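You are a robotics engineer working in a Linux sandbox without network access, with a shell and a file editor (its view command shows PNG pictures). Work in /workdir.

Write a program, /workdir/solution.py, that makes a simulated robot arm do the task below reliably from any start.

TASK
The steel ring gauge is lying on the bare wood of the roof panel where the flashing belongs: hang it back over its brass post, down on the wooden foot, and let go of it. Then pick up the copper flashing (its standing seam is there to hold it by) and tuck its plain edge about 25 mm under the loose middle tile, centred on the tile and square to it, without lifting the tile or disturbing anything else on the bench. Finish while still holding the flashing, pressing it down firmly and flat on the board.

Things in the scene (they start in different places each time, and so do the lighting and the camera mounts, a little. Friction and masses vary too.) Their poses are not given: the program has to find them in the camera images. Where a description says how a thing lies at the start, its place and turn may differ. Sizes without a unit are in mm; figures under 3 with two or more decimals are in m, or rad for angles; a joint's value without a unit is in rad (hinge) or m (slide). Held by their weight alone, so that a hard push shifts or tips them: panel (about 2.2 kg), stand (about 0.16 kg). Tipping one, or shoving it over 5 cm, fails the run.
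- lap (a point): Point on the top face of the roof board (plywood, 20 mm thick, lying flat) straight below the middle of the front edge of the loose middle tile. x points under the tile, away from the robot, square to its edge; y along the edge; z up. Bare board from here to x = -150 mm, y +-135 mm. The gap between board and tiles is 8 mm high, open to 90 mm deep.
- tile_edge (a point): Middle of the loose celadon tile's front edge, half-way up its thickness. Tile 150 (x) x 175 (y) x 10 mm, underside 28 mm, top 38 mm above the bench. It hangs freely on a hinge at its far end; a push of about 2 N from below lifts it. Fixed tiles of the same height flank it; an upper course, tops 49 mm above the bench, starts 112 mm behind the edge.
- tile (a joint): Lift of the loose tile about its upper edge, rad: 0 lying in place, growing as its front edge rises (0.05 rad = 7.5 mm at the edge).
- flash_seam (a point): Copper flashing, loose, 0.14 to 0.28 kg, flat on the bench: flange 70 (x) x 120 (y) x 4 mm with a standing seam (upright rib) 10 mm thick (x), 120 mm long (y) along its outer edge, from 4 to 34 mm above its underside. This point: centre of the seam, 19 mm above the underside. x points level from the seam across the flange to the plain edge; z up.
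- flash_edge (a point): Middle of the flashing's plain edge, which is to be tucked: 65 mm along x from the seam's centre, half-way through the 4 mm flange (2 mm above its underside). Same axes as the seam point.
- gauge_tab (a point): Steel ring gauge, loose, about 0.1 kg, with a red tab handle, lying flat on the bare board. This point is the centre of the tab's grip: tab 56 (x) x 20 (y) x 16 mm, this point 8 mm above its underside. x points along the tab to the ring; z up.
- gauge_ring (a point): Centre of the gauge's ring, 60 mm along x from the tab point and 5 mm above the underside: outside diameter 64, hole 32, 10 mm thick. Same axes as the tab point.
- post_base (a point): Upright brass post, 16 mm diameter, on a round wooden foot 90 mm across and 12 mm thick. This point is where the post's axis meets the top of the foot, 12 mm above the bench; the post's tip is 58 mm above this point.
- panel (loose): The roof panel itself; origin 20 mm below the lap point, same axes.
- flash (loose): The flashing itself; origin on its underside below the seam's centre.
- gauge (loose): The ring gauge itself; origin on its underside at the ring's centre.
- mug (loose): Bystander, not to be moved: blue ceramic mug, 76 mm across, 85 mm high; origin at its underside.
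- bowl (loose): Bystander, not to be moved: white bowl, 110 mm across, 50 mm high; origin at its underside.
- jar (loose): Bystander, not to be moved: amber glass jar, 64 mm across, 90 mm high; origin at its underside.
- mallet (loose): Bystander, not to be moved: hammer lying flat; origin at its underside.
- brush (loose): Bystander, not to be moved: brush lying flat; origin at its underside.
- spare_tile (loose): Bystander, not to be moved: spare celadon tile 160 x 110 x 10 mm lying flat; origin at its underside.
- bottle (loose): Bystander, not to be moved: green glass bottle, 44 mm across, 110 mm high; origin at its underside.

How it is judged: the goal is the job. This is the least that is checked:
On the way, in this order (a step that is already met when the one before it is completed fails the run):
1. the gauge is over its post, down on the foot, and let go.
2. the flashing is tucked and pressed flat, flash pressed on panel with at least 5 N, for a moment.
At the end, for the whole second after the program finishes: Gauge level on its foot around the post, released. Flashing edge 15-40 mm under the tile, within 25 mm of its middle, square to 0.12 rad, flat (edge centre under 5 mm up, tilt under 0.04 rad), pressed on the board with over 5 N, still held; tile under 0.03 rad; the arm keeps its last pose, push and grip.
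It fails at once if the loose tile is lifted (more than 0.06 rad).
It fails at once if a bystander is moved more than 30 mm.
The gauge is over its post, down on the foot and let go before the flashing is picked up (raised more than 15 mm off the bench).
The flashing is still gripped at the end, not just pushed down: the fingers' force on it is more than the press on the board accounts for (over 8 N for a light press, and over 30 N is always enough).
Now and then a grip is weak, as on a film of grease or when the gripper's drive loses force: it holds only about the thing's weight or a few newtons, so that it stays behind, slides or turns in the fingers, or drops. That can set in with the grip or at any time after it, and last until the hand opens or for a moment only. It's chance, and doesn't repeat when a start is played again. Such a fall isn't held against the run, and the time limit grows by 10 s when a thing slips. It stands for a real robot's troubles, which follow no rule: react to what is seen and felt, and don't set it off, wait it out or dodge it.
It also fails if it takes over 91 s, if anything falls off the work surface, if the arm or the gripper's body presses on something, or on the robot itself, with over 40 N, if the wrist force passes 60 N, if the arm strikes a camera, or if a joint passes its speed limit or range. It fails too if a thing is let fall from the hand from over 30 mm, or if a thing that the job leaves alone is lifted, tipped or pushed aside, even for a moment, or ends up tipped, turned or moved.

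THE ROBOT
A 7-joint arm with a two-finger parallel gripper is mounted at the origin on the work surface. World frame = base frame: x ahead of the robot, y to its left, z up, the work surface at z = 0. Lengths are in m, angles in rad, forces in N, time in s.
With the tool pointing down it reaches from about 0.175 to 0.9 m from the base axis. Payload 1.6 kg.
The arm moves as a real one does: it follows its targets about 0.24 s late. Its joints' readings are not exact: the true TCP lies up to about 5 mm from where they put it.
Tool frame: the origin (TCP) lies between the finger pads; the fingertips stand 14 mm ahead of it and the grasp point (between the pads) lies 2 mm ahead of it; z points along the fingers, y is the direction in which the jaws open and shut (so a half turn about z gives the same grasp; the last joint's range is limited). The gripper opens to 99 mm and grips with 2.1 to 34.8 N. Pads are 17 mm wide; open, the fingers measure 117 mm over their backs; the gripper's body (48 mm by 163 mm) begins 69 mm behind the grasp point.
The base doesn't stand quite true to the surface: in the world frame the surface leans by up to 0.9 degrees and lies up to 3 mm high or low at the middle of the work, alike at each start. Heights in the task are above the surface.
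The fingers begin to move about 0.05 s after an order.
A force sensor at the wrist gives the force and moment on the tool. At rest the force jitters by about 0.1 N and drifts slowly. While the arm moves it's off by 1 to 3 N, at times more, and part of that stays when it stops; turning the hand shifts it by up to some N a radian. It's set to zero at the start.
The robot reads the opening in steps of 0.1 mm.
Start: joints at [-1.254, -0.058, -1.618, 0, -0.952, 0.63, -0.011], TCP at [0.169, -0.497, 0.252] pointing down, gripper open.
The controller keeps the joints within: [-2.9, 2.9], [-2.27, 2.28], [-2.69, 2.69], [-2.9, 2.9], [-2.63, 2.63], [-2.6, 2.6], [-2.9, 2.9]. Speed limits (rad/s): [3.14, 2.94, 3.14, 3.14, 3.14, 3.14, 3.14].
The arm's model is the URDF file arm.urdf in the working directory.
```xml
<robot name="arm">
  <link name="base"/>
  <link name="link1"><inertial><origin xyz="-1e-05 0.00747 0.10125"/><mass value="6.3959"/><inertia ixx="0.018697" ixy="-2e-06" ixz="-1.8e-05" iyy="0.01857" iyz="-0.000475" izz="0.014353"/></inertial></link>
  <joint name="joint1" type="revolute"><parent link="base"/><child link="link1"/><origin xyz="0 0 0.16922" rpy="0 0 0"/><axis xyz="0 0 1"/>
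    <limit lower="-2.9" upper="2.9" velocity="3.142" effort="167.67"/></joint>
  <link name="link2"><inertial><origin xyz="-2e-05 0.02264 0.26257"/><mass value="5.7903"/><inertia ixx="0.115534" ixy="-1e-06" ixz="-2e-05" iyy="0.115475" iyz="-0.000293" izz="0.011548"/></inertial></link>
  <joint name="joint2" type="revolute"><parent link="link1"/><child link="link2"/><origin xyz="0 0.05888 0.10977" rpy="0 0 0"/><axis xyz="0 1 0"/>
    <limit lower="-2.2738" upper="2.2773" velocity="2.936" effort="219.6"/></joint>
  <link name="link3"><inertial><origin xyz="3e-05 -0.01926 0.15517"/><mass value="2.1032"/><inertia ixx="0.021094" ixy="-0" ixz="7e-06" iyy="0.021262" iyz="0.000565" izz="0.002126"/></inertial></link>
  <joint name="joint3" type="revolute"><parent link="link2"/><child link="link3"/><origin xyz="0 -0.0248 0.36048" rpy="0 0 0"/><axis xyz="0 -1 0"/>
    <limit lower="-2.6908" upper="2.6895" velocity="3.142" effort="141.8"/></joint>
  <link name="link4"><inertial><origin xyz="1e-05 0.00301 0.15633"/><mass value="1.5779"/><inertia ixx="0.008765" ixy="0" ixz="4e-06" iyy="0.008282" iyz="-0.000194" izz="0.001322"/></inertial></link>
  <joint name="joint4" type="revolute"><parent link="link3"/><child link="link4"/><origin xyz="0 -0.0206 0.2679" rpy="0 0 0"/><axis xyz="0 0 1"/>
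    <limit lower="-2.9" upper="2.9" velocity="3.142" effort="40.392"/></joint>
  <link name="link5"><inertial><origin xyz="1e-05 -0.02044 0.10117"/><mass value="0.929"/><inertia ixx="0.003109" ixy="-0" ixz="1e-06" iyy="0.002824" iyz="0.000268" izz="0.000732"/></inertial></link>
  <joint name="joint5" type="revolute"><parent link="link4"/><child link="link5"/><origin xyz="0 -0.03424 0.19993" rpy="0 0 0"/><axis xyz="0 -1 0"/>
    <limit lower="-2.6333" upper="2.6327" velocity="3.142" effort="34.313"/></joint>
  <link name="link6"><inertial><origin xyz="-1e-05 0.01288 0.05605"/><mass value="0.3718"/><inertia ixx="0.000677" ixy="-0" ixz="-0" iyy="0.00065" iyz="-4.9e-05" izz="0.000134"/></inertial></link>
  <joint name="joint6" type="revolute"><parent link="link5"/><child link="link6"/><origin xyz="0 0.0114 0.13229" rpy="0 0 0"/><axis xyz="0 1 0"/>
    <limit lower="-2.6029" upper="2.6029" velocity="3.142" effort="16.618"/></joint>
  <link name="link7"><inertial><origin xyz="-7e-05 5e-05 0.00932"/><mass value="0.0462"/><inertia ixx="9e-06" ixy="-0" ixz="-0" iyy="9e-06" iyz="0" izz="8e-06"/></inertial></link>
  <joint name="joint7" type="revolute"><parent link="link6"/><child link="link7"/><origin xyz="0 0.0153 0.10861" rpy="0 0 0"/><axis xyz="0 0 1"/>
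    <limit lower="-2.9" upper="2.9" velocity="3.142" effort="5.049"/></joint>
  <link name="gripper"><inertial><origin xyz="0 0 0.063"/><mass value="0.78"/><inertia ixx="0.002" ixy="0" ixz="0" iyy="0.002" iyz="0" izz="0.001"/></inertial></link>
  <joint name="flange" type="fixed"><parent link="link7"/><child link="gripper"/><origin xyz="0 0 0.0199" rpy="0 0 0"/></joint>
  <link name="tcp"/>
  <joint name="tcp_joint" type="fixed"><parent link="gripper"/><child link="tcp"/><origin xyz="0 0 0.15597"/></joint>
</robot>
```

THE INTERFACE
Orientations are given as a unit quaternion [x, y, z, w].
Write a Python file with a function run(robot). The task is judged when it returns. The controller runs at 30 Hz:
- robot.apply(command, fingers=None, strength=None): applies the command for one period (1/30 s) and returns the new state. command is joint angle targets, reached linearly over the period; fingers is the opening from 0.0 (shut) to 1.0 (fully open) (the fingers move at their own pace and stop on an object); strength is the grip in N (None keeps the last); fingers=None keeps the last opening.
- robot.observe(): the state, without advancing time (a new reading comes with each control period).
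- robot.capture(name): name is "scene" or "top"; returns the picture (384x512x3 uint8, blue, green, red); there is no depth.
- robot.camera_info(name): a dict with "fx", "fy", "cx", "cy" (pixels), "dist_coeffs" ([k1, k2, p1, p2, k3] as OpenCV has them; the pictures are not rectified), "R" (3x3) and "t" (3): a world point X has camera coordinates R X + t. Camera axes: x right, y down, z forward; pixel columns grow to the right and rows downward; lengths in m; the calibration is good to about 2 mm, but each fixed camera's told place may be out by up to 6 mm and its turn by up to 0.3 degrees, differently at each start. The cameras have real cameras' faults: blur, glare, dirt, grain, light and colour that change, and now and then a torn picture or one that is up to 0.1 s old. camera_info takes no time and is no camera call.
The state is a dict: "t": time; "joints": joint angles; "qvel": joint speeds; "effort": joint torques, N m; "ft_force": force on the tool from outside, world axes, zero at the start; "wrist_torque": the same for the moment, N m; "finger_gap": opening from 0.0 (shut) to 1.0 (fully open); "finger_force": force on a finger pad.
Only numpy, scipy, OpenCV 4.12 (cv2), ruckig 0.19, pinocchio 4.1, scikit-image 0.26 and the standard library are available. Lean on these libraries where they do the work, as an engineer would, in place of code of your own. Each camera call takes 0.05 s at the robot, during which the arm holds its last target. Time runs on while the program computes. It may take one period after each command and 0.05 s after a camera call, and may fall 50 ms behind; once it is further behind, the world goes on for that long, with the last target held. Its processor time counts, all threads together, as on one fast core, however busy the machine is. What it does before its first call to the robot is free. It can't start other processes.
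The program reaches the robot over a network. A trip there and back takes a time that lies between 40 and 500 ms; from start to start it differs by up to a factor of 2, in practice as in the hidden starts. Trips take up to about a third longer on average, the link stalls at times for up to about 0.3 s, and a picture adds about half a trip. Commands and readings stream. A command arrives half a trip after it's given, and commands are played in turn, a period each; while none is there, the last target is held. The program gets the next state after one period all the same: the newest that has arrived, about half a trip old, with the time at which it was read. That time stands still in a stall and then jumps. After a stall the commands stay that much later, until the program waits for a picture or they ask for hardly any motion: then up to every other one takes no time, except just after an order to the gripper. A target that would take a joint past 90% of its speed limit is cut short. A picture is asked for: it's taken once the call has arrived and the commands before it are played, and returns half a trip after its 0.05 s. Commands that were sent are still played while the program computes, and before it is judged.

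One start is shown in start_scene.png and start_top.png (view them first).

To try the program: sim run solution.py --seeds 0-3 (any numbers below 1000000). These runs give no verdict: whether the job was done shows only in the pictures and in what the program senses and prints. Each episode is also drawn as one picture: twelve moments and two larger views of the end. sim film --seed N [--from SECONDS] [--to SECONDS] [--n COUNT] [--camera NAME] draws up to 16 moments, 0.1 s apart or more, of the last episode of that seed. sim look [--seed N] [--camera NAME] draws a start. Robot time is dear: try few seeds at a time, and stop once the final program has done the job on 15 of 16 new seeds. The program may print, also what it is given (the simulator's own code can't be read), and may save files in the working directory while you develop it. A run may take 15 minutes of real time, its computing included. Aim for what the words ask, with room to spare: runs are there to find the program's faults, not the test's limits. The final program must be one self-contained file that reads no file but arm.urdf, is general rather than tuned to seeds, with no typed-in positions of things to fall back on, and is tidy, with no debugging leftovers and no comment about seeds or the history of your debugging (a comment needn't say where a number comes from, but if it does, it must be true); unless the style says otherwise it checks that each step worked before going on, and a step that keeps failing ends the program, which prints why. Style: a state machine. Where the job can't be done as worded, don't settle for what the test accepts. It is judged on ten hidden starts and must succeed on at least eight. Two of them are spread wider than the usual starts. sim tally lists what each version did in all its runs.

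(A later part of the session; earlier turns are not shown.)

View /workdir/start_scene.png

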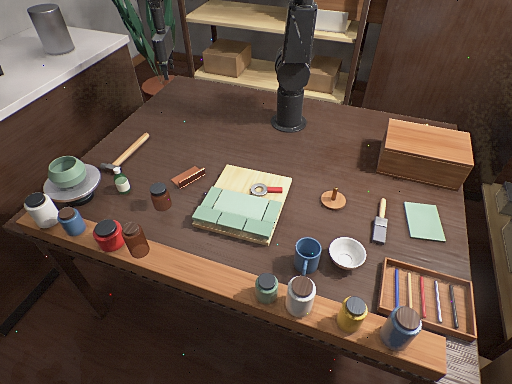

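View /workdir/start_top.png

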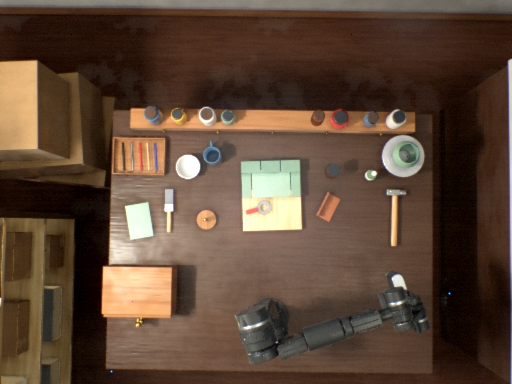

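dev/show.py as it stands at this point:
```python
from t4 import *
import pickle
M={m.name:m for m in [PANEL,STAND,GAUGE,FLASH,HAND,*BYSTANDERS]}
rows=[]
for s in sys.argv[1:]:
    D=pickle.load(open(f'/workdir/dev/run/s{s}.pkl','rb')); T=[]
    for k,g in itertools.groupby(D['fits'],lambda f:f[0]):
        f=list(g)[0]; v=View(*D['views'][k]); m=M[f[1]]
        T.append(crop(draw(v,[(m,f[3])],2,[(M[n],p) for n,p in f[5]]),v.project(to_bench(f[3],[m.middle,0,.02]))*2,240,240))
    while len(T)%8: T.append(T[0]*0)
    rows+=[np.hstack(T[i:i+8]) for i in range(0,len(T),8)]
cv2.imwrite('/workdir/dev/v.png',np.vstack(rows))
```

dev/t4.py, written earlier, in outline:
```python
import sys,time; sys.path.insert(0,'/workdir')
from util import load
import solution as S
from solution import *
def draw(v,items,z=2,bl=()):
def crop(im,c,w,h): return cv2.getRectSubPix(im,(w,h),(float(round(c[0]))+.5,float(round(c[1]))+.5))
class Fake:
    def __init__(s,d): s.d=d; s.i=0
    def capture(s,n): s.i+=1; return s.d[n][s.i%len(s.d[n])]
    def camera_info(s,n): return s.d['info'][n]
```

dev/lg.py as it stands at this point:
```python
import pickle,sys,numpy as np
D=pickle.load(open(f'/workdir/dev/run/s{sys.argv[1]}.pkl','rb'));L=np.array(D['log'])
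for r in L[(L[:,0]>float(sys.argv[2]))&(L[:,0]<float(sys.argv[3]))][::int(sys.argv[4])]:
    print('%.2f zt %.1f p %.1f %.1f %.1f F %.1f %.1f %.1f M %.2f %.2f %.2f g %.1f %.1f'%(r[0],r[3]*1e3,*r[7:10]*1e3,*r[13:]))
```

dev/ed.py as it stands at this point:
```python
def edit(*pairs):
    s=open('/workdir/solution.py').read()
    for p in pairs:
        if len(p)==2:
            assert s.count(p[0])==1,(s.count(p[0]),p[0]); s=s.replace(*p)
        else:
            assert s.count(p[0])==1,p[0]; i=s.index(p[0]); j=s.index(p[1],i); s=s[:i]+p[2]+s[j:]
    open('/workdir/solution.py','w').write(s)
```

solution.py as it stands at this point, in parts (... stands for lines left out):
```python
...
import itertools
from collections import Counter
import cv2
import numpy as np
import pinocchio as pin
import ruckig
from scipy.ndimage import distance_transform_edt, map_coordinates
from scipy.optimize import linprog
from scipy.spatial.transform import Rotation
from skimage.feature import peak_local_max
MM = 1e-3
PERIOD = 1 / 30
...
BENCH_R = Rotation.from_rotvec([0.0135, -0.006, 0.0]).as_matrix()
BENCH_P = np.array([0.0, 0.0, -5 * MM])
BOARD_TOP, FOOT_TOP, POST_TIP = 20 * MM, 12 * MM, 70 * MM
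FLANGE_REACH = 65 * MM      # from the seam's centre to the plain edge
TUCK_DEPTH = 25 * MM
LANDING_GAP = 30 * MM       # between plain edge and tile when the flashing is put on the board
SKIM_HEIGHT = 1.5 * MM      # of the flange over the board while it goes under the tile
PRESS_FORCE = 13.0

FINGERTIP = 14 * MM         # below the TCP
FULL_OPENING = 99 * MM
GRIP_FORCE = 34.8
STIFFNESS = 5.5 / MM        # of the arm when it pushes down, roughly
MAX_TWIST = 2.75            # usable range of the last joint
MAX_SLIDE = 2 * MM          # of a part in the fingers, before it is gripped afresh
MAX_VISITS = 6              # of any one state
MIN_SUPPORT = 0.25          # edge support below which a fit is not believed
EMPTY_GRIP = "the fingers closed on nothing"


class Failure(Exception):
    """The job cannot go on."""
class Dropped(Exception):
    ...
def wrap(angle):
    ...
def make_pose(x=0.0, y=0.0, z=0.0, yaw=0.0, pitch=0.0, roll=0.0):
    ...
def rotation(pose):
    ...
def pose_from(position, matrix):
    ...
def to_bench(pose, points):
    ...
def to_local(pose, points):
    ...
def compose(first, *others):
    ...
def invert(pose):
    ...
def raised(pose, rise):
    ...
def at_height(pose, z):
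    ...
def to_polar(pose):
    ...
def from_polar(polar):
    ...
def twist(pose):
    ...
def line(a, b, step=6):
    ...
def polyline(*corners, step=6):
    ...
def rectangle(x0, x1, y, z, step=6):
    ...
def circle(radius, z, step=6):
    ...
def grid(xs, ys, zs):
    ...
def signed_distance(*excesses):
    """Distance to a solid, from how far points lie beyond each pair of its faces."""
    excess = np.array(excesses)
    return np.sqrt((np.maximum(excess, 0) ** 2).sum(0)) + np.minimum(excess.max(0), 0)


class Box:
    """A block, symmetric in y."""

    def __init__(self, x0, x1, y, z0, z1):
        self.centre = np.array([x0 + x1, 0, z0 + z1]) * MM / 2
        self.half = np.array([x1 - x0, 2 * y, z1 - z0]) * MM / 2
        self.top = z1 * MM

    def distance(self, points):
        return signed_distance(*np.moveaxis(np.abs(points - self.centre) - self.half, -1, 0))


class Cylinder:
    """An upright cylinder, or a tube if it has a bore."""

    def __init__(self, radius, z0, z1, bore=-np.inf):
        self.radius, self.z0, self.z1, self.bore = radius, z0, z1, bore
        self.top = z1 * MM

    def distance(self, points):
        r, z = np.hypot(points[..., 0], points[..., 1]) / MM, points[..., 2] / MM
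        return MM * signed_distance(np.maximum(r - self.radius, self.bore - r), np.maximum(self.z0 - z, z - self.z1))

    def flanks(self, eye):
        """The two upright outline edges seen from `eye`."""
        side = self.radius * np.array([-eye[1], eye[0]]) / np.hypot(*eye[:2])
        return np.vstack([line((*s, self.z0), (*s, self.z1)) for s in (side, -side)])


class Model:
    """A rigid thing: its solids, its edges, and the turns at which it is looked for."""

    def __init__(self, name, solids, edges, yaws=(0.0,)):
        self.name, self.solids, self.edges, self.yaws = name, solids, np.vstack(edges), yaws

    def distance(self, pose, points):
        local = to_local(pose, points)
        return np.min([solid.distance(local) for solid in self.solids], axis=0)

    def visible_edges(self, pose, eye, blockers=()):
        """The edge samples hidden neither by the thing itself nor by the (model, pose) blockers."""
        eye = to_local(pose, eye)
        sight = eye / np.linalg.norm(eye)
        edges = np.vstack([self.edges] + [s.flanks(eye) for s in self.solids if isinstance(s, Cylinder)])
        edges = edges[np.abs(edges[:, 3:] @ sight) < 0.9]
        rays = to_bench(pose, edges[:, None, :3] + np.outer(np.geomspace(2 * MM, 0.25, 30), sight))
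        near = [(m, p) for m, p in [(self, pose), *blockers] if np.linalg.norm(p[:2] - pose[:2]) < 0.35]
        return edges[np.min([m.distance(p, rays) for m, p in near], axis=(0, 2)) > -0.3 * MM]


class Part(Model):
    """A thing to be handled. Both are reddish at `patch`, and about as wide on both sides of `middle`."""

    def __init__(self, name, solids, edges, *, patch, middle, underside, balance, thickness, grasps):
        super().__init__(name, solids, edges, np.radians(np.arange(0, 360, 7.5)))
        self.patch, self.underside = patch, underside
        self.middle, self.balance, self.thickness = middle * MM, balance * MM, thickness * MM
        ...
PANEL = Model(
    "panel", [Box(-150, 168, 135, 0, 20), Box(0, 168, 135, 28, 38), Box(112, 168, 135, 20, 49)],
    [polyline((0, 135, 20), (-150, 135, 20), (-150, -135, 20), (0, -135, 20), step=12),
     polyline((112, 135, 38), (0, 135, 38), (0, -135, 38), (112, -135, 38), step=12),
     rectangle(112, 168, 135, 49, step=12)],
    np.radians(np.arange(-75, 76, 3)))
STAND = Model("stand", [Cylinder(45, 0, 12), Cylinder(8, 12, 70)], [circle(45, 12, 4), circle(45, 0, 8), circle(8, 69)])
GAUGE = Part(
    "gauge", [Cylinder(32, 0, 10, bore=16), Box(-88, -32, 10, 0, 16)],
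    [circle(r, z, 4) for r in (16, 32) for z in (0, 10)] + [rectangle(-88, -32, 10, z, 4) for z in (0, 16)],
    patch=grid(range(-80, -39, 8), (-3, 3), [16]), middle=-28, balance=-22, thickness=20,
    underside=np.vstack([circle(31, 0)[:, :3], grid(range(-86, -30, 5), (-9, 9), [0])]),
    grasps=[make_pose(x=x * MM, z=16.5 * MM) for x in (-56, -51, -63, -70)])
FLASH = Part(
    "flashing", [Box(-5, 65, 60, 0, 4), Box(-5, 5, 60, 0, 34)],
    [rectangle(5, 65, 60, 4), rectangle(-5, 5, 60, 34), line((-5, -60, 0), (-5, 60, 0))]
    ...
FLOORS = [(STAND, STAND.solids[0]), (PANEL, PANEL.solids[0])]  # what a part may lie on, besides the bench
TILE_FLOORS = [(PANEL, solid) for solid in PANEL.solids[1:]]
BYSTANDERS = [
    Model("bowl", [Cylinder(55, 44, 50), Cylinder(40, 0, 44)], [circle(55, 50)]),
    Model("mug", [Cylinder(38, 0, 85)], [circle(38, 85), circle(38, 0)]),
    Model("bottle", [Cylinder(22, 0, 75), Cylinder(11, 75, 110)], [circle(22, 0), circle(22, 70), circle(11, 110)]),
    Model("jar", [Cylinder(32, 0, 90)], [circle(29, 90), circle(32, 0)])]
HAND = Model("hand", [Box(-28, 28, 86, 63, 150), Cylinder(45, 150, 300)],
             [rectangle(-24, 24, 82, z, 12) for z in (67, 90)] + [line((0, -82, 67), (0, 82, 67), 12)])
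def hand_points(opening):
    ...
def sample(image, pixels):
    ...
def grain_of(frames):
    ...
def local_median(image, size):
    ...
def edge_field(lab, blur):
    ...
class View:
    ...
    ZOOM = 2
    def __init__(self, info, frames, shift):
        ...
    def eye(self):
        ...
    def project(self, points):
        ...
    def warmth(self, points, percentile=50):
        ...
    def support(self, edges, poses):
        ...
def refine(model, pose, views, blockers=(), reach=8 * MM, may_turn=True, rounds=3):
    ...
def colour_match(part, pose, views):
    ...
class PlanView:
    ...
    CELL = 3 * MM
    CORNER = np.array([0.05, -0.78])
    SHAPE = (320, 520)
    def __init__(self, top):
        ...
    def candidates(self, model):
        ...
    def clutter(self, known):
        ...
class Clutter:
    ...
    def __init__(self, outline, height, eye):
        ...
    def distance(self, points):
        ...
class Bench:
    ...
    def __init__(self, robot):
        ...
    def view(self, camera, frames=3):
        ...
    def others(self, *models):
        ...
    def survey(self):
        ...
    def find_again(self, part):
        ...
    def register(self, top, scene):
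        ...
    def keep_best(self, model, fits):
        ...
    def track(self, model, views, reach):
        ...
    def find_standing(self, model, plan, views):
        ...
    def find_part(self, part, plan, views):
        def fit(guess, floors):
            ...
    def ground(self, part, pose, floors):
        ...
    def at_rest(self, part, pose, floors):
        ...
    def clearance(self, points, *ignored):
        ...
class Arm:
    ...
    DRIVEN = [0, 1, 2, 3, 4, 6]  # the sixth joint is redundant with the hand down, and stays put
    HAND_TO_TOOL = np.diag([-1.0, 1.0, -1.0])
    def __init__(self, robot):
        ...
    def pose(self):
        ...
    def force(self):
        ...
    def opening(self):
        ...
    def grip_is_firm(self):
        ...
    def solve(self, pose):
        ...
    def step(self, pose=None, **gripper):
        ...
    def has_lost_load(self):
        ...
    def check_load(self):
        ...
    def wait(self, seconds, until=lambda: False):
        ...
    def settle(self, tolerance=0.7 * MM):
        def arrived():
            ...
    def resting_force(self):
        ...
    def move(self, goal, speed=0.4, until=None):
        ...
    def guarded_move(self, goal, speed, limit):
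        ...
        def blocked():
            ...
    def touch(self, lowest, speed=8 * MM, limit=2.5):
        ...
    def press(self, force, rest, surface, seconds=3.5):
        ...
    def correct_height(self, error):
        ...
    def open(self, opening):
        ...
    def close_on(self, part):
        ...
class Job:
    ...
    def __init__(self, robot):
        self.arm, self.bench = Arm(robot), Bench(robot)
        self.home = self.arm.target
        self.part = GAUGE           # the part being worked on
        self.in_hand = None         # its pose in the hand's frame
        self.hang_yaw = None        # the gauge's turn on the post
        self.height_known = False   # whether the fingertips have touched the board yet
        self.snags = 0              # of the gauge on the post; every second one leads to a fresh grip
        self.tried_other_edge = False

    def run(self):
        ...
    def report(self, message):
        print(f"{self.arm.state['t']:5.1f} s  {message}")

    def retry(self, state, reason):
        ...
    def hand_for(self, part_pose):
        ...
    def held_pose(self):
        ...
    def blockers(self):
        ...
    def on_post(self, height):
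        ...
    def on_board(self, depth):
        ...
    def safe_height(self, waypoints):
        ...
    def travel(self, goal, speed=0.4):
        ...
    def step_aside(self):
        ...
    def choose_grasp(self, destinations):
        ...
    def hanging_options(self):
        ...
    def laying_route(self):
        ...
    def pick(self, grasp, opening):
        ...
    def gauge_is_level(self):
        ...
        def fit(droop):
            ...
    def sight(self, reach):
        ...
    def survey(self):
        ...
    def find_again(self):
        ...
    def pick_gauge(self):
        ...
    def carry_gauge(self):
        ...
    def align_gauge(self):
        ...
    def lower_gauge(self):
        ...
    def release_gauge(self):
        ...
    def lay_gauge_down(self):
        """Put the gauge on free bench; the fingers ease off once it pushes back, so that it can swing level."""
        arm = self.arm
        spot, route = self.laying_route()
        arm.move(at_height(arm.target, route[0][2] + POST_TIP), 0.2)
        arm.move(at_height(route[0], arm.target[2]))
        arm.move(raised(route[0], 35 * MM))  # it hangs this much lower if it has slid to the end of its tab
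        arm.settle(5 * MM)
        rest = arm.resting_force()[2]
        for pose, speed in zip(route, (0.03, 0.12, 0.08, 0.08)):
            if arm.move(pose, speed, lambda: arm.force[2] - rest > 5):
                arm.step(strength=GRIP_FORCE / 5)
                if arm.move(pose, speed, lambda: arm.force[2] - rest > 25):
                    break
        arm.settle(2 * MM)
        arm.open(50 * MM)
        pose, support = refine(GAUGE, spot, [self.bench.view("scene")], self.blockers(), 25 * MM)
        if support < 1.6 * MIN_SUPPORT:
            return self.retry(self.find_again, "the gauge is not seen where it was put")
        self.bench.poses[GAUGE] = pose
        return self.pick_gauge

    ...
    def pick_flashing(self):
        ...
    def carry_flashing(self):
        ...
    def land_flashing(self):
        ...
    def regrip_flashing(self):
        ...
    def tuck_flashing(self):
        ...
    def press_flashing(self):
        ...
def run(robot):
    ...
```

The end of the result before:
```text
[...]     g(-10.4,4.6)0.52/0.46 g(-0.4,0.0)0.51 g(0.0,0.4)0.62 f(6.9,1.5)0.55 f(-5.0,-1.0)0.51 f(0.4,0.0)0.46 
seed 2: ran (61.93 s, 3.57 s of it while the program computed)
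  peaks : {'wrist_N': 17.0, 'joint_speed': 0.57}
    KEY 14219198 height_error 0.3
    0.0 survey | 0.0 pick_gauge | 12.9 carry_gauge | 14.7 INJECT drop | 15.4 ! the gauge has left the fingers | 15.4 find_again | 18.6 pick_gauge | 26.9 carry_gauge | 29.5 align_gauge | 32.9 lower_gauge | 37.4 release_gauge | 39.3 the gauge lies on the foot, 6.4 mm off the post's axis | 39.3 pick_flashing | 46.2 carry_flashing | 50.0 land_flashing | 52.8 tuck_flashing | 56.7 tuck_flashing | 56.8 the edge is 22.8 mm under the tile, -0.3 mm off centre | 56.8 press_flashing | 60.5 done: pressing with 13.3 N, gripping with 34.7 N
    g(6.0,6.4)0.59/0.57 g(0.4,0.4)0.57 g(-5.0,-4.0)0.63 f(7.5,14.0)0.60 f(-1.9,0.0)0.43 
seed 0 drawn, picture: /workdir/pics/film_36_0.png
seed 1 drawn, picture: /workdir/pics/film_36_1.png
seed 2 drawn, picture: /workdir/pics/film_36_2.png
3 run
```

```bash
cd /workdir/dev; python3 show.py 0 1 2; python3 - <<'E'
from t4 import *
import pickle
T=[]
for s,k in ((1,5),(2,2)):
    D=pickle.load(open(f'run/s{s}.pkl','rb')); L=np.array(D['log']); t=[t for t,m in D['ev'] if m==('carry_flashing' if s==1 else 'carry_gauge')][1]; p=L[np.searchsorted(L[:,0],t)][7:13]; print(p)
    for j in (0,1):
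        v=View(*D['views'][k+j]); T.append(crop(draw(v,[],4),v.project(p[:3])*4,480,400))
cv2.imwrite('v.png',np.vstack([cv2.imread('v.png'),np.hstack(T)]))
E
python3 lg.py 2 35.5 38 5
```

View /workdir/dev/v.png

```text
[ 0.542 -0.185  0.043 -1.42  -0.     0.   ]
[ 0.482 -0.169  0.021 -0.389 -0.077 -0.276]
35.52 zt 49.8 p 446.8 -265.2 65.0 F -0.9 1.7 -0.8 M -0.02 0.03 0.01 g 19.8 33.8
35.68 zt 43.1 p 446.9 -265.2 58.6 F 0.3 1.7 -1.0 M -0.03 0.04 -0.01 g 19.8 33.8
35.87 zt 36.4 p 447.0 -265.3 51.4 F 0.1 2.0 -0.9 M -0.03 0.03 0.00 g 19.8 33.8
36.02 zt 32.5 p 447.0 -265.3 45.1 F -0.4 2.1 -0.1 M -0.03 0.03 0.00 g 19.8 33.8
36.18 zt 32.5 p 446.9 -265.2 38.8 F -0.8 2.2 -0.9 M -0.03 0.03 0.00 g 19.8 33.8
36.36 zt 32.5 p 446.7 -265.1 34.0 F -0.9 1.4 -0.6 M -0.02 0.02 0.01 g 19.8 33.8
36.52 zt 32.5 p 447.2 -265.4 33.3 F -1.2 1.6 0.7 M 0.01 0.02 0.02 g 19.8 33.8
36.69 zt 32.5 p 447.3 -265.5 33.2 F -1.9 1.5 2.5 M 0.01 0.10 0.02 g 19.8 33.8
36.86 zt 32.5 p 447.3 -265.5 33.1 F -2.0 1.2 3.7 M -0.03 0.14 0.01 g 19.8 33.9
37.02 zt 32.5 p 447.3 -265.5 33.0 F -2.0 1.1 4.8 M -0.09 0.15 0.01 g 19.8 33.9
37.20 zt 31.4 p 447.3 -265.5 32.9 F -2.2 0.8 5.3 M -0.14 0.16 -0.00 g 19.8 33.9
37.36 zt 30.1 p 447.3 -265.5 32.8 F -2.2 1.3 6.2 M -0.10 0.19 -0.00 g 19.8 33.9
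37.52 zt 32.8 p 447.6 -265.7 32.5 F -2.9 1.5 9.6 M 0.00 0.24 0.01 g 19.8 33.9
37.59 zt 32.8 p 447.8 -265.8 32.3 F -3.2 1.3 11.4 M 0.01 0.28 0.02 g 19.8 33.9
37.87 zt 32.8 p 447.9 -265.8 32.5 F -0.4 1.6 7.1 M 0.04 -0.14 0.02 g 19.8 33.9
```

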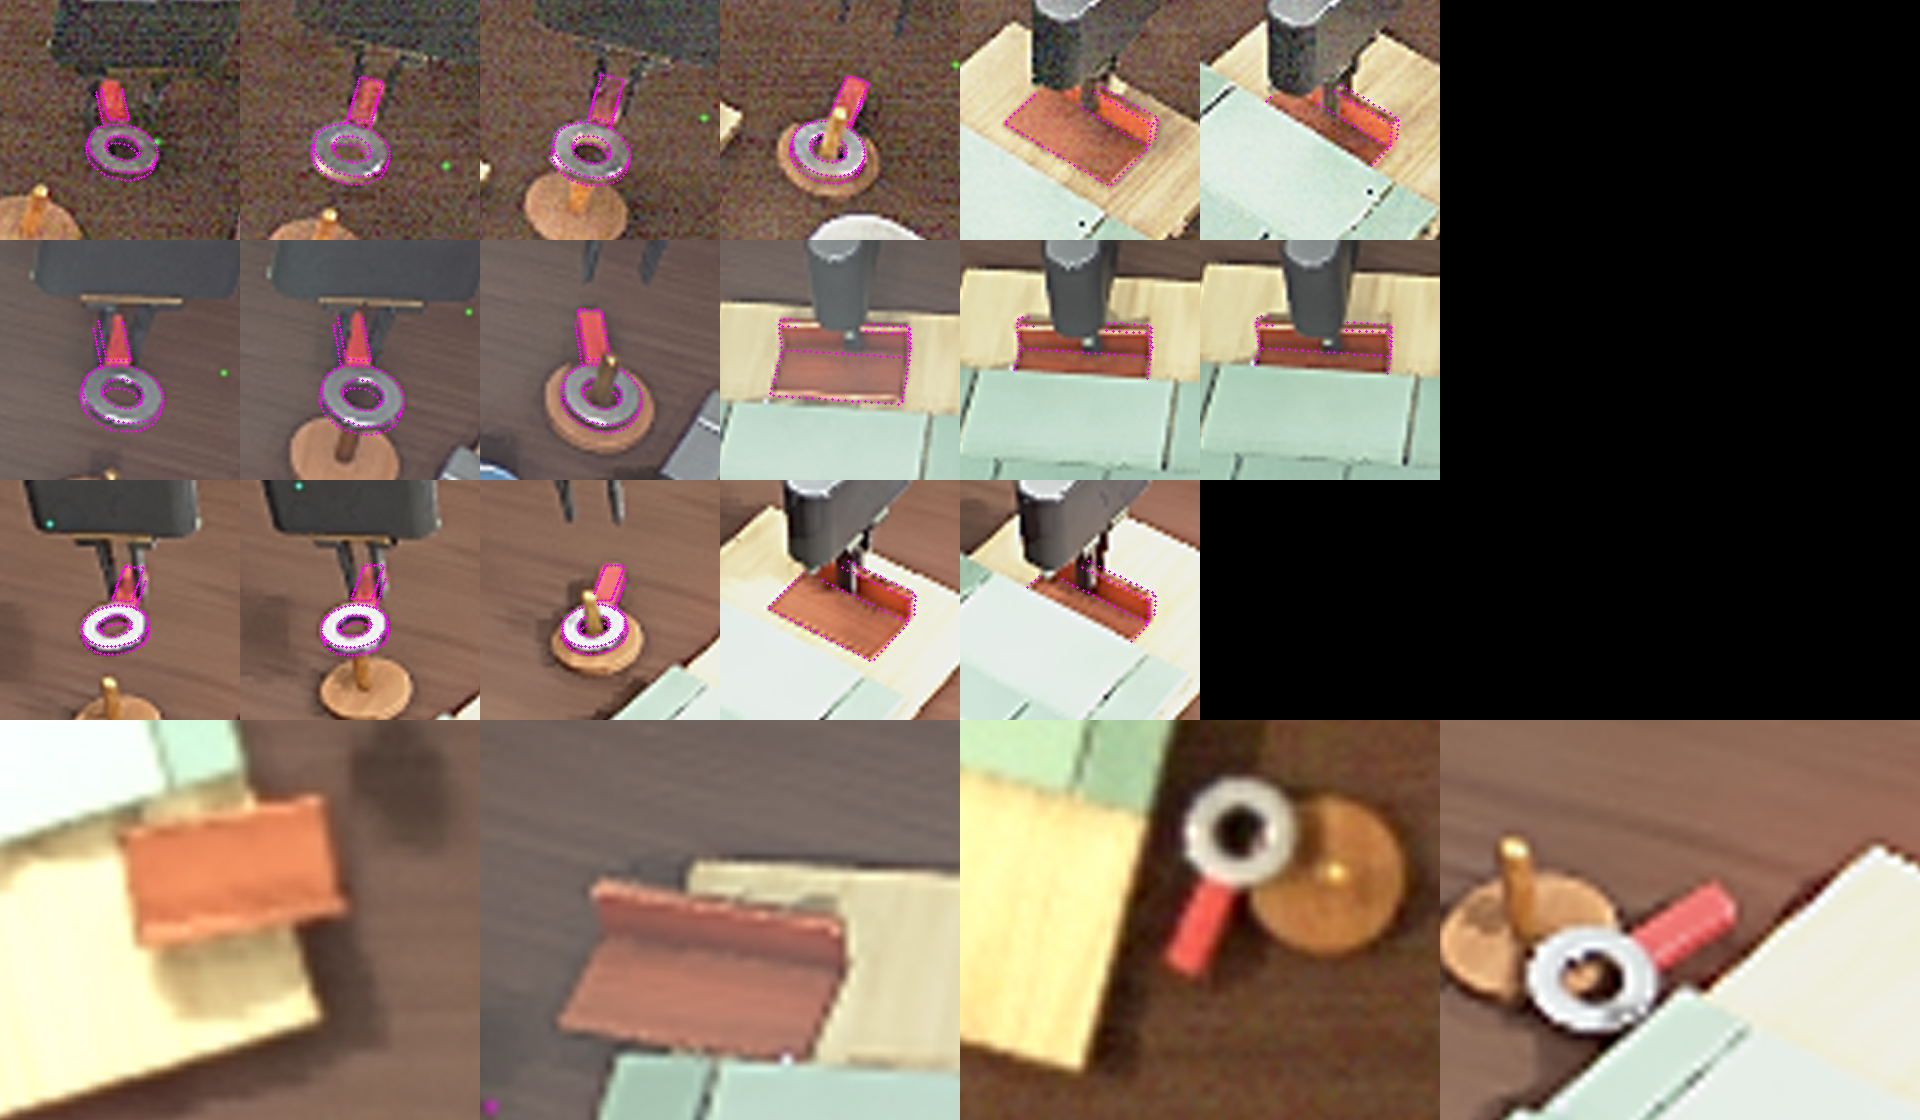

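```bash
cd /workdir/dev; python3 - <<'E'
from ed import edit
edit(('MAX_VISITS = 6 ','MAX_VISITS = 8 '),
('self.blockers(), 25 * MM)','self.blockers(), 32 * MM)'),
('''    """A thing to be handled. Both are reddish at `patch`, and about as wide on both sides of `middle`."""''',
'''    """A thing to be handled, reddish at `patch`. `middle` and `balance` are the x of its centre and centre of mass."""'''),
('''        self.tried_other_edge = False
''','''        self.tried_other_edge = False  # of the flashing, after closing on no seam
'''),
('''{self.arm.state['t']:5.1f} s  {message}''','''{self.arm.robot.observe()['t']:5.1f} s  {message}'''))
E
cd ..; sed -n '/^class Job/,$p' solution.py; awk 'length>120{print FILENAME": "FNR}' solution.py; wc -l solution.py
```

```text
class Job:
    """The state machine: each state is a method that returns the next one, or None when done."""

    def __init__(self, robot):
        self.arm, self.bench = Arm(robot), Bench(robot)
        self.home = self.arm.target
        self.part = GAUGE           # the part being worked on
        self.in_hand = None         # its pose in the hand's frame
        self.hang_yaw = None        # the gauge's turn on the post
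        self.height_known = False   # whether the fingertips have touched the board yet
        self.snags = 0              # of the gauge on the post; every second one leads to a fresh grip
        self.tried_other_edge = False  # of the flashing, after closing on no seam

    def run(self):
        state, visits = self.survey, Counter()
        while state:
            visits[state, self.part] += 1
            if visits[state, self.part] > MAX_VISITS:
                raise Failure(f"step '{state.__name__}' keeps failing")
            self.report(state.__name__)
            try:
                state = state()
            except Dropped:
                state = self.retry(self.find_again, f"the {self.part.name} has left the fingers")

    def report(self, message):
        print(f"{self.arm.robot.observe()['t']:5.1f} s  {message}")

    def retry(self, state, reason):
        self.report(f"! {reason}")
        return state

    # ---- helpers

    def hand_for(self, part_pose):
        return compose(part_pose, invert(self.in_hand))

    def held_pose(self):
        return compose(self.arm.pose, self.in_hand)

    def blockers(self):
        return self.bench.others(self.part) + [(HAND, self.arm.pose)]

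    def on_post(self, height):
        return make_pose(*self.bench.poses[STAND][:2], height, self.hang_yaw)

    def on_board(self, depth):
        """The flashing's pose, centred and square, with its plain edge `depth` under the tile."""
        return compose(self.bench.poses[PANEL], make_pose(depth - FLANGE_REACH, 0, BOARD_TOP))

    def safe_height(self, waypoints):
        """The least height at which the hand and its load pass along the waypoints clear of everything."""
        arm = self.arm
        points, ignored = hand_points(arm.opening), ()
        if arm.load:
            points, ignored = np.vstack([points, to_bench(self.in_hand, self.part.underside[::2])]), (self.part,)
        corners = [to_polar(at_height(pose, 0)) for pose in (arm.target, *waypoints)]
        route = np.vstack([np.linspace(a, b, 30 // len(waypoints)) for a, b in zip(corners, corners[1:])])
        swept = np.vstack([to_bench(from_polar(polar), points) for polar in route])
        height = max(min(arm.target[2], 0.12), waypoints[-1][2])
        while height < 0.25 and self.bench.clearance(swept + [0, 0, height], *ignored) < 18 * MM:
            height += 15 * MM
        return height

    def travel(self, goal, speed=0.4):
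        """Go up, across and down to the goal. A load is drawn in towards the base first if that keeps it lower."""
        arm, routes = self.arm, [[goal]]
        drawn_in = to_polar(arm.target)
        if arm.load and drawn_in[0] > to_polar(goal)[0]:
            drawn_in[0] = to_polar(goal)[0]
            routes.append([from_polar(drawn_in), goal])
        height, route = min(((self.safe_height(route), route) for route in routes), key=lambda option: option[0])
        if height > arm.target[2] + MM:
            arm.move(at_height(arm.target, height))
        for pose in route:
            arm.move(at_height(pose, height), speed)
        if height > goal[2] + MM:
            arm.settle(5 * MM)
            arm.move(goal, speed)
        arm.settle(2 * MM)

    def step_aside(self):
        """Take the hand up and out of both cameras' way."""
        arm = self.arm
        arm.move(at_height(arm.target, max(arm.target[2], 0.12)))
        self.travel(from_polar([0.4, to_polar(self.home)[1], 0.15, twist(arm.target), 0, 0]), 0.6)

    def choose_grasp(self, destinations):
        """The (grasp, opening, destination) with most room for the hand and least turning of the wrist.

        `destinations` lists (pose of the part, merit in m of room)."""
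        part, pose, options = self.part, self.bench.poses[self.part], []
        for grasp, margin in itertools.product(part.grasps, np.array([20, 16, 12, 9, 6]) * MM):
            opening = part.thickness + 2 * margin
            points = hand_points(opening)
            points[:, 2] = np.maximum(points[:, 2], 0)  # the tips are meant to come close to the ground
            room = self.bench.clearance(to_bench(compose(pose, grasp), points), part)
            merit = min(room, margin, 16 * MM) - 0.15 * np.linalg.norm((grasp - part.grasps[0])[:3])
            options.append((merit, grasp, opening))
        _, grasp, opening = max(options, key=lambda option: option[0])

        options = []
        for way, (destination, merit) in itertools.product((grasp, grasp + make_pose(yaw=np.pi)), destinations):
            start, end = twist(compose(pose, way)), twist(compose(destination, way))
            if max(abs(start), abs(end) + 0.15) < MAX_TWIST:
                turning = abs(end - start) + 0.3 * abs(start - twist(self.arm.target))
                options.append((merit - 2 * MM * turning, way, destination))
        if not options:
            raise Failure(f"the wrist cannot turn the {part.name} far enough")
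        _, grasp, destination = max(options, key=lambda option: option[0])
        return grasp, opening, destination

    def hanging_options(self):
        """Poses of the gauge on the foot with the ring in the scene camera's sight, each with its merit."""
        stand = self.bench.poses[STAND]
        dx, dy, _ = self.bench.scene_eye - stand[:3]
        points = np.vstack([to_bench(GAUGE.grasps[0], hand_points(40 * MM)), rectangle(-88, -40, 10, 0)[:, :3]])
        options = []
        for turn in np.radians(np.arange(-100, 101, 10)):
            pose = make_pose(*stand[:2], FOOT_TOP, np.arctan2(dy, dx) + turn)
            room = self.bench.clearance(to_bench(pose, points), STAND, GAUGE)
            options.append((pose, min(room, 35 * MM) - 3 * MM * turn ** 2))
        return options

    def laying_route(self):
        """The nearest free spot for the gauge, and hand poses down to it on an arc about the ring's far rim."""
        held, grasp = self.held_pose(), invert(self.in_hand)
        length = 32 * MM - grasp[0]
        arc = [make_pose(length * (1 - np.cos(a)), 0, length * np.sin(a) + 3 * MM) for a in np.radians([90, 60, 30, 0])]
        body = np.vstack([GAUGE.underside, to_bench(grasp, hand_points(60 * MM))])[::3]
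        points = np.vstack([to_bench(stage, body) for stage in arc] + [GAUGE.underside[::3] + [length / 2, 0, 0]])
        spots = [make_pose(x, y, yaw=held[3]) for x, y, _ in grid(range(300, 650, 30), range(-450, 451, 30), [0])]
        for spot in sorted(spots, key=lambda spot: np.linalg.norm((spot - held)[:2])):
            if self.bench.clearance(to_bench(spot, points), GAUGE) > 30 * MM:
                route = [self.hand_for(compose(spot, stage)) for stage in arc]
                if all(abs(twist(pose)) < MAX_TWIST and to_polar(pose)[0] > 0.28 for pose in route):
                    return spot, route
        raise Failure("there is no free place to put the gauge down")

    def pick(self, grasp, opening):
        """Lower the open hand over the part and grip it; returns what went wrong, if anything."""
        arm, pose = self.arm, self.bench.poses[self.part]
        hand = compose(pose, grasp)
        arm.open(opening)
        self.travel(raised(hand, 33 * MM), 0.5)
        if not arm.guarded_move(hand if self.height_known else raised(hand, 4 * MM), 0.03, 6.0):
            return f"the fingers met something above the {self.part.name}"
        if not self.height_known:
            touched = arm.touch(hand[2] - 12 * MM)
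            if touched is None:
                return "the fingertips did not find the board"
            arm.correct_height(touched - pose[2] - FINGERTIP)
            self.height_known = True
            arm.move(hand)
            arm.settle(MM)
        self.in_hand = invert(grasp)
        if arm.close_on(self.part):
            return None
        width = arm.opening
        arm.open(opening)
        if width < self.part.thickness / 2:
            return EMPTY_GRIP
        self.report("! the grip is not firm")
        return None if arm.close_on(self.part) else f"no firm grip on the {self.part.name}"

    def gauge_is_level(self):
        """Whether the held gauge looks level, rather than swung between the fingers; if so, note where it is."""
        view, blockers, expected = self.bench.view("scene"), self.blockers(), self.held_pose()
        pivot = make_pose(x=invert(self.in_hand)[0], z=9 * MM)

        def fit(droop):
            guess = compose(expected, pivot, make_pose(pitch=droop), invert(pivot))
            pose, support = refine(GAUGE, guess, [view], blockers, 18 * MM, may_turn=False)
            return pose, support - (np.linalg.norm(pose - guess) / (60 * MM)) ** 2  # far from the hand is unlikely

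        pose, score = fit(0.0)
        if score + 0.03 < max(MIN_SUPPORT, *(fit(droop)[1] for droop in (-0.25, 0.22, 0.35, 0.5, 0.7, 0.9, 1.2))):
            return False
        self.in_hand = compose(invert(self.arm.pose), pose)
        return True

    def sight(self, reach):
        """Update the held part's pose in the hand from the scene camera; tells whether it was seen there."""
        view = self.bench.view("scene")
        pose, support = refine(self.part, self.held_pose(), [view], self.blockers(), reach, may_turn=False)
        if support > MIN_SUPPORT:
            self.in_hand = compose(invert(self.arm.pose), pose)
        return support > MIN_SUPPORT

    # ---- states: looking

    def survey(self):
        missing = self.bench.survey()
        if missing:
            self.step_aside()
            return self.retry(self.survey, f"the {missing} was not found")
        return self.pick_gauge

    def find_again(self):
        self.arm.open(max(self.arm.opening, self.part.thickness + 20 * MM))
        self.step_aside()
        if not self.bench.find_again(self.part):
            return self.retry(self.find_again, f"the {self.part.name} was not found lying right side up")
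        if self.part is GAUGE and np.linalg.norm((self.bench.poses[GAUGE] - self.bench.poses[STAND])[:2]) < 12 * MM:
            self.part = FLASH  # the gauge lies round its post
        return self.pick_gauge if self.part is GAUGE else self.pick_flashing

    # ---- states: the gauge

    def pick_gauge(self):
        grasp, opening, destination = self.choose_grasp(self.hanging_options())
        self.hang_yaw = destination[3]
        trouble = self.pick(grasp, opening)
        return self.retry(self.find_again, trouble) if trouble else self.carry_gauge

    def carry_gauge(self):
        """Stop short of the post, where a drooping ring cannot strike it, and look at the gauge."""
        self.travel(self.hand_for(compose(self.on_post(POST_TIP + 32 * MM), make_pose(x=-40 * MM))))
        self.arm.settle()
        if not (self.arm.grip_is_firm and self.gauge_is_level()):
            return self.retry(self.lay_gauge_down, "the gauge has slipped in the fingers")
        return self.align_gauge

    def align_gauge(self):
        above = self.on_post(POST_TIP + 10 * MM)
        self.arm.move(self.hand_for(above), 0.1)
        self.arm.settle()
        if not (self.sight(12 * MM) and self.arm.grip_is_firm):
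            return self.retry(self.lay_gauge_down, "the gauge has slipped in the fingers")
        if np.linalg.norm((self.held_pose() - above)[:2]) > 6 * MM:
            return self.retry(self.carry_gauge, "the ring is not where it was in the hand")
        self.arm.move(self.hand_for(above))
        return self.lower_gauge

    def lower_gauge(self):
        arm = self.arm
        seated = self.hand_for(self.on_post(FOOT_TOP))
        threaded = arm.touch(self.hand_for(self.on_post(POST_TIP - 8 * MM))[2], 15 * MM, 2.0) is None
        if threaded and arm.guarded_move(raised(seated, 4 * MM), 0.04, 8.0):
            arm.touch(seated[2] - 4 * MM, limit=2.0)
            return self.release_gauge
        arm.move(self.hand_for(self.on_post(POST_TIP + 32 * MM)), 0.06)
        self.snags += 1
        return self.retry(self.carry_gauge if self.snags % 2 else self.lay_gauge_down, "the gauge caught on the post")

    def release_gauge(self):
        arm, resting = self.arm, self.on_post(FOOT_TOP)
        arm.wait(0.2)
        arm.open(40 * MM)
        arm.move(raised(arm.target, 0.1))
        arm.settle(10 * MM)
        pose, support = refine(GAUGE, resting, [self.bench.view("scene")], self.blockers(), 15 * MM)
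        offset = np.linalg.norm((pose - resting)[:2])
        if support < 1.4 * MIN_SUPPORT or offset > 10 * MM:
            return self.retry(self.find_again, "the gauge is not seen on its foot")
        self.report(f"the gauge lies on the foot, {offset / MM:.1f} mm off the post's axis")
        self.bench.poses[GAUGE], self.part = pose, FLASH
        return self.pick_flashing

    def lay_gauge_down(self):
        """Put the gauge on free bench; the fingers ease off once it pushes back, so that it can swing level."""
        arm = self.arm
        spot, route = self.laying_route()
        arm.move(at_height(arm.target, route[0][2] + POST_TIP), 0.2)
        arm.move(at_height(route[0], arm.target[2]))
        arm.move(raised(route[0], 35 * MM))  # it hangs this much lower if it has slid to the end of its tab
        arm.settle(5 * MM)
        rest = arm.resting_force()[2]
        for pose, speed in zip(route, (0.03, 0.12, 0.08, 0.08)):
            if arm.move(pose, speed, lambda: arm.force[2] - rest > 5):
                arm.step(strength=GRIP_FORCE / 5)
                if arm.move(pose, speed, lambda: arm.force[2] - rest > 25):
                    break
        arm.settle(2 * MM)
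        arm.open(50 * MM)
        pose, support = refine(GAUGE, spot, [self.bench.view("scene")], self.blockers(), 32 * MM)
        if support < 1.6 * MIN_SUPPORT:
            return self.retry(self.find_again, "the gauge is not seen where it was put")
        self.bench.poses[GAUGE] = pose
        return self.pick_gauge

    # ---- states: the flashing

    def pick_flashing(self):
        grasp, opening, _ = self.choose_grasp([(self.on_board(0.0), 0.0)])
        trouble = self.pick(grasp, opening)
        if trouble == EMPTY_GRIP and not self.tried_other_edge:
            self.tried_other_edge = True
            self.bench.poses[FLASH] = compose(self.bench.poses[FLASH], FLASH.turned_round)
            return self.retry(self.pick_flashing, "no seam here: trying the flashing's other edge")
        if trouble:
            return self.retry(self.find_again, trouble)
        panel, pose = self.bench.poses[PANEL], self.bench.poses[FLASH]
        overlap = to_local(panel, to_bench(pose, FLASH.underside))[:, 0].max() + 15 * MM
        if abs(pose[2] - BOARD_TOP) < 4 * MM and overlap > 0:  # draw it clear of the tiles before lifting it
            self.arm.move(self.arm.target + make_pose(*rotation(panel) @ [-overlap, 0, SKIM_HEIGHT]), 0.05)
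            self.arm.settle(2 * MM)
        return self.carry_flashing

    def carry_flashing(self):
        self.travel(self.hand_for(raised(self.on_board(-LANDING_GAP), 30 * MM)))
        return self.land_flashing

    def land_flashing(self):
        """Set the flashing on the board: it meets the board early if it has slid or turned in the fingers."""
        arm, landed = self.arm, self.hand_for(self.on_board(-LANDING_GAP))
        rest = arm.resting_force()
        touched = arm.touch(landed[2] - 8 * MM) if arm.guarded_move(raised(landed, 4 * MM), 0.025, 4.0) else arm.pose[2]
        if touched is None:
            return self.retry(self.find_again, "the flashing did not meet the board")
        if abs(touched - landed[2]) > MAX_SLIDE or not arm.grip_is_firm:
            arm.press(6.0, rest, touched, 1.5)
            return self.retry(self.regrip_flashing, "the flashing has slipped in the fingers")
        self.in_hand = raised(self.in_hand, landed[2] - touched)
        return self.tuck_flashing

    def regrip_flashing(self):
        """Let the flashing lie flat on the board where it is, and take it afresh."""
        arm = self.arm
        arm.step(at_height(arm.target, arm.pose[2]))
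        arm.open(30 * MM)
        self.in_hand = at_height(self.in_hand, -FLASH.grasps[0][2])
        arm.move(at_height(arm.target, BOARD_TOP - self.in_hand[2]), 0.05)
        arm.settle()
        if arm.close_on(FLASH):
            return self.tuck_flashing
        if arm.opening < FLASH.thickness / 2:
            return self.retry(self.find_again, "the seam is no longer between the fingers")
        return self.retry(self.regrip_flashing, "the grip is weak")

    def tuck_flashing(self):
        """Look where the flashing is, and skim it over the board to its place; done once it is seen there."""
        arm = self.arm
        arm.move(at_height(arm.target, BOARD_TOP + SKIM_HEIGHT - self.in_hand[2]))
        arm.settle()
        if not self.sight(25 * MM):
            return self.retry(self.find_again, "the flashing is not seen in the fingers")
        goal = raised(self.on_board(TUCK_DEPTH), SKIM_HEIGHT)
        along, across, _ = to_local(goal, self.held_pose()[:3])
        if abs(along) < 3 * MM and abs(across) < 6 * MM:
            self.report(f"the edge is {(TUCK_DEPTH + along) / MM:.1f} mm under the tile, {across / MM:.1f} mm off centre")
            return self.press_flashing
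        if not arm.guarded_move(self.hand_for(goal), 0.03, 5.0):
            arm.move(self.hand_for(raised(self.on_board(-LANDING_GAP), SKIM_HEIGHT)), 0.05)
            arm.settle()
            return self.retry(self.regrip_flashing, "the flashing caught on its way in")
        return self.tuck_flashing

    def press_flashing(self):
        arm, flat = self.arm, BOARD_TOP - self.in_hand[2]
        rest = arm.resting_force()
        pressed = arm.press(PRESS_FORCE, rest, flat)
        if not arm.grip_is_firm or abs(arm.pose[2] - flat) > MAX_SLIDE:
            return self.retry(self.regrip_flashing, "the flashing has slipped in the fingers")
        if not pressed:
            return self.retry(self.tuck_flashing, "the push did not become steady")
        self.report(f"done: pressing with {arm.force[2] - rest[2]:.1f} N, gripping with {arm.state['finger_force']:.1f} N")
        return None


def run(robot):
    cv2.setNumThreads(1)
    try:
        Job(robot).run()
    except Failure as failure:
        print(f"Giving up: {failure}")
solution.py: 1032
solution.py: 1048
1057 solution.py
```

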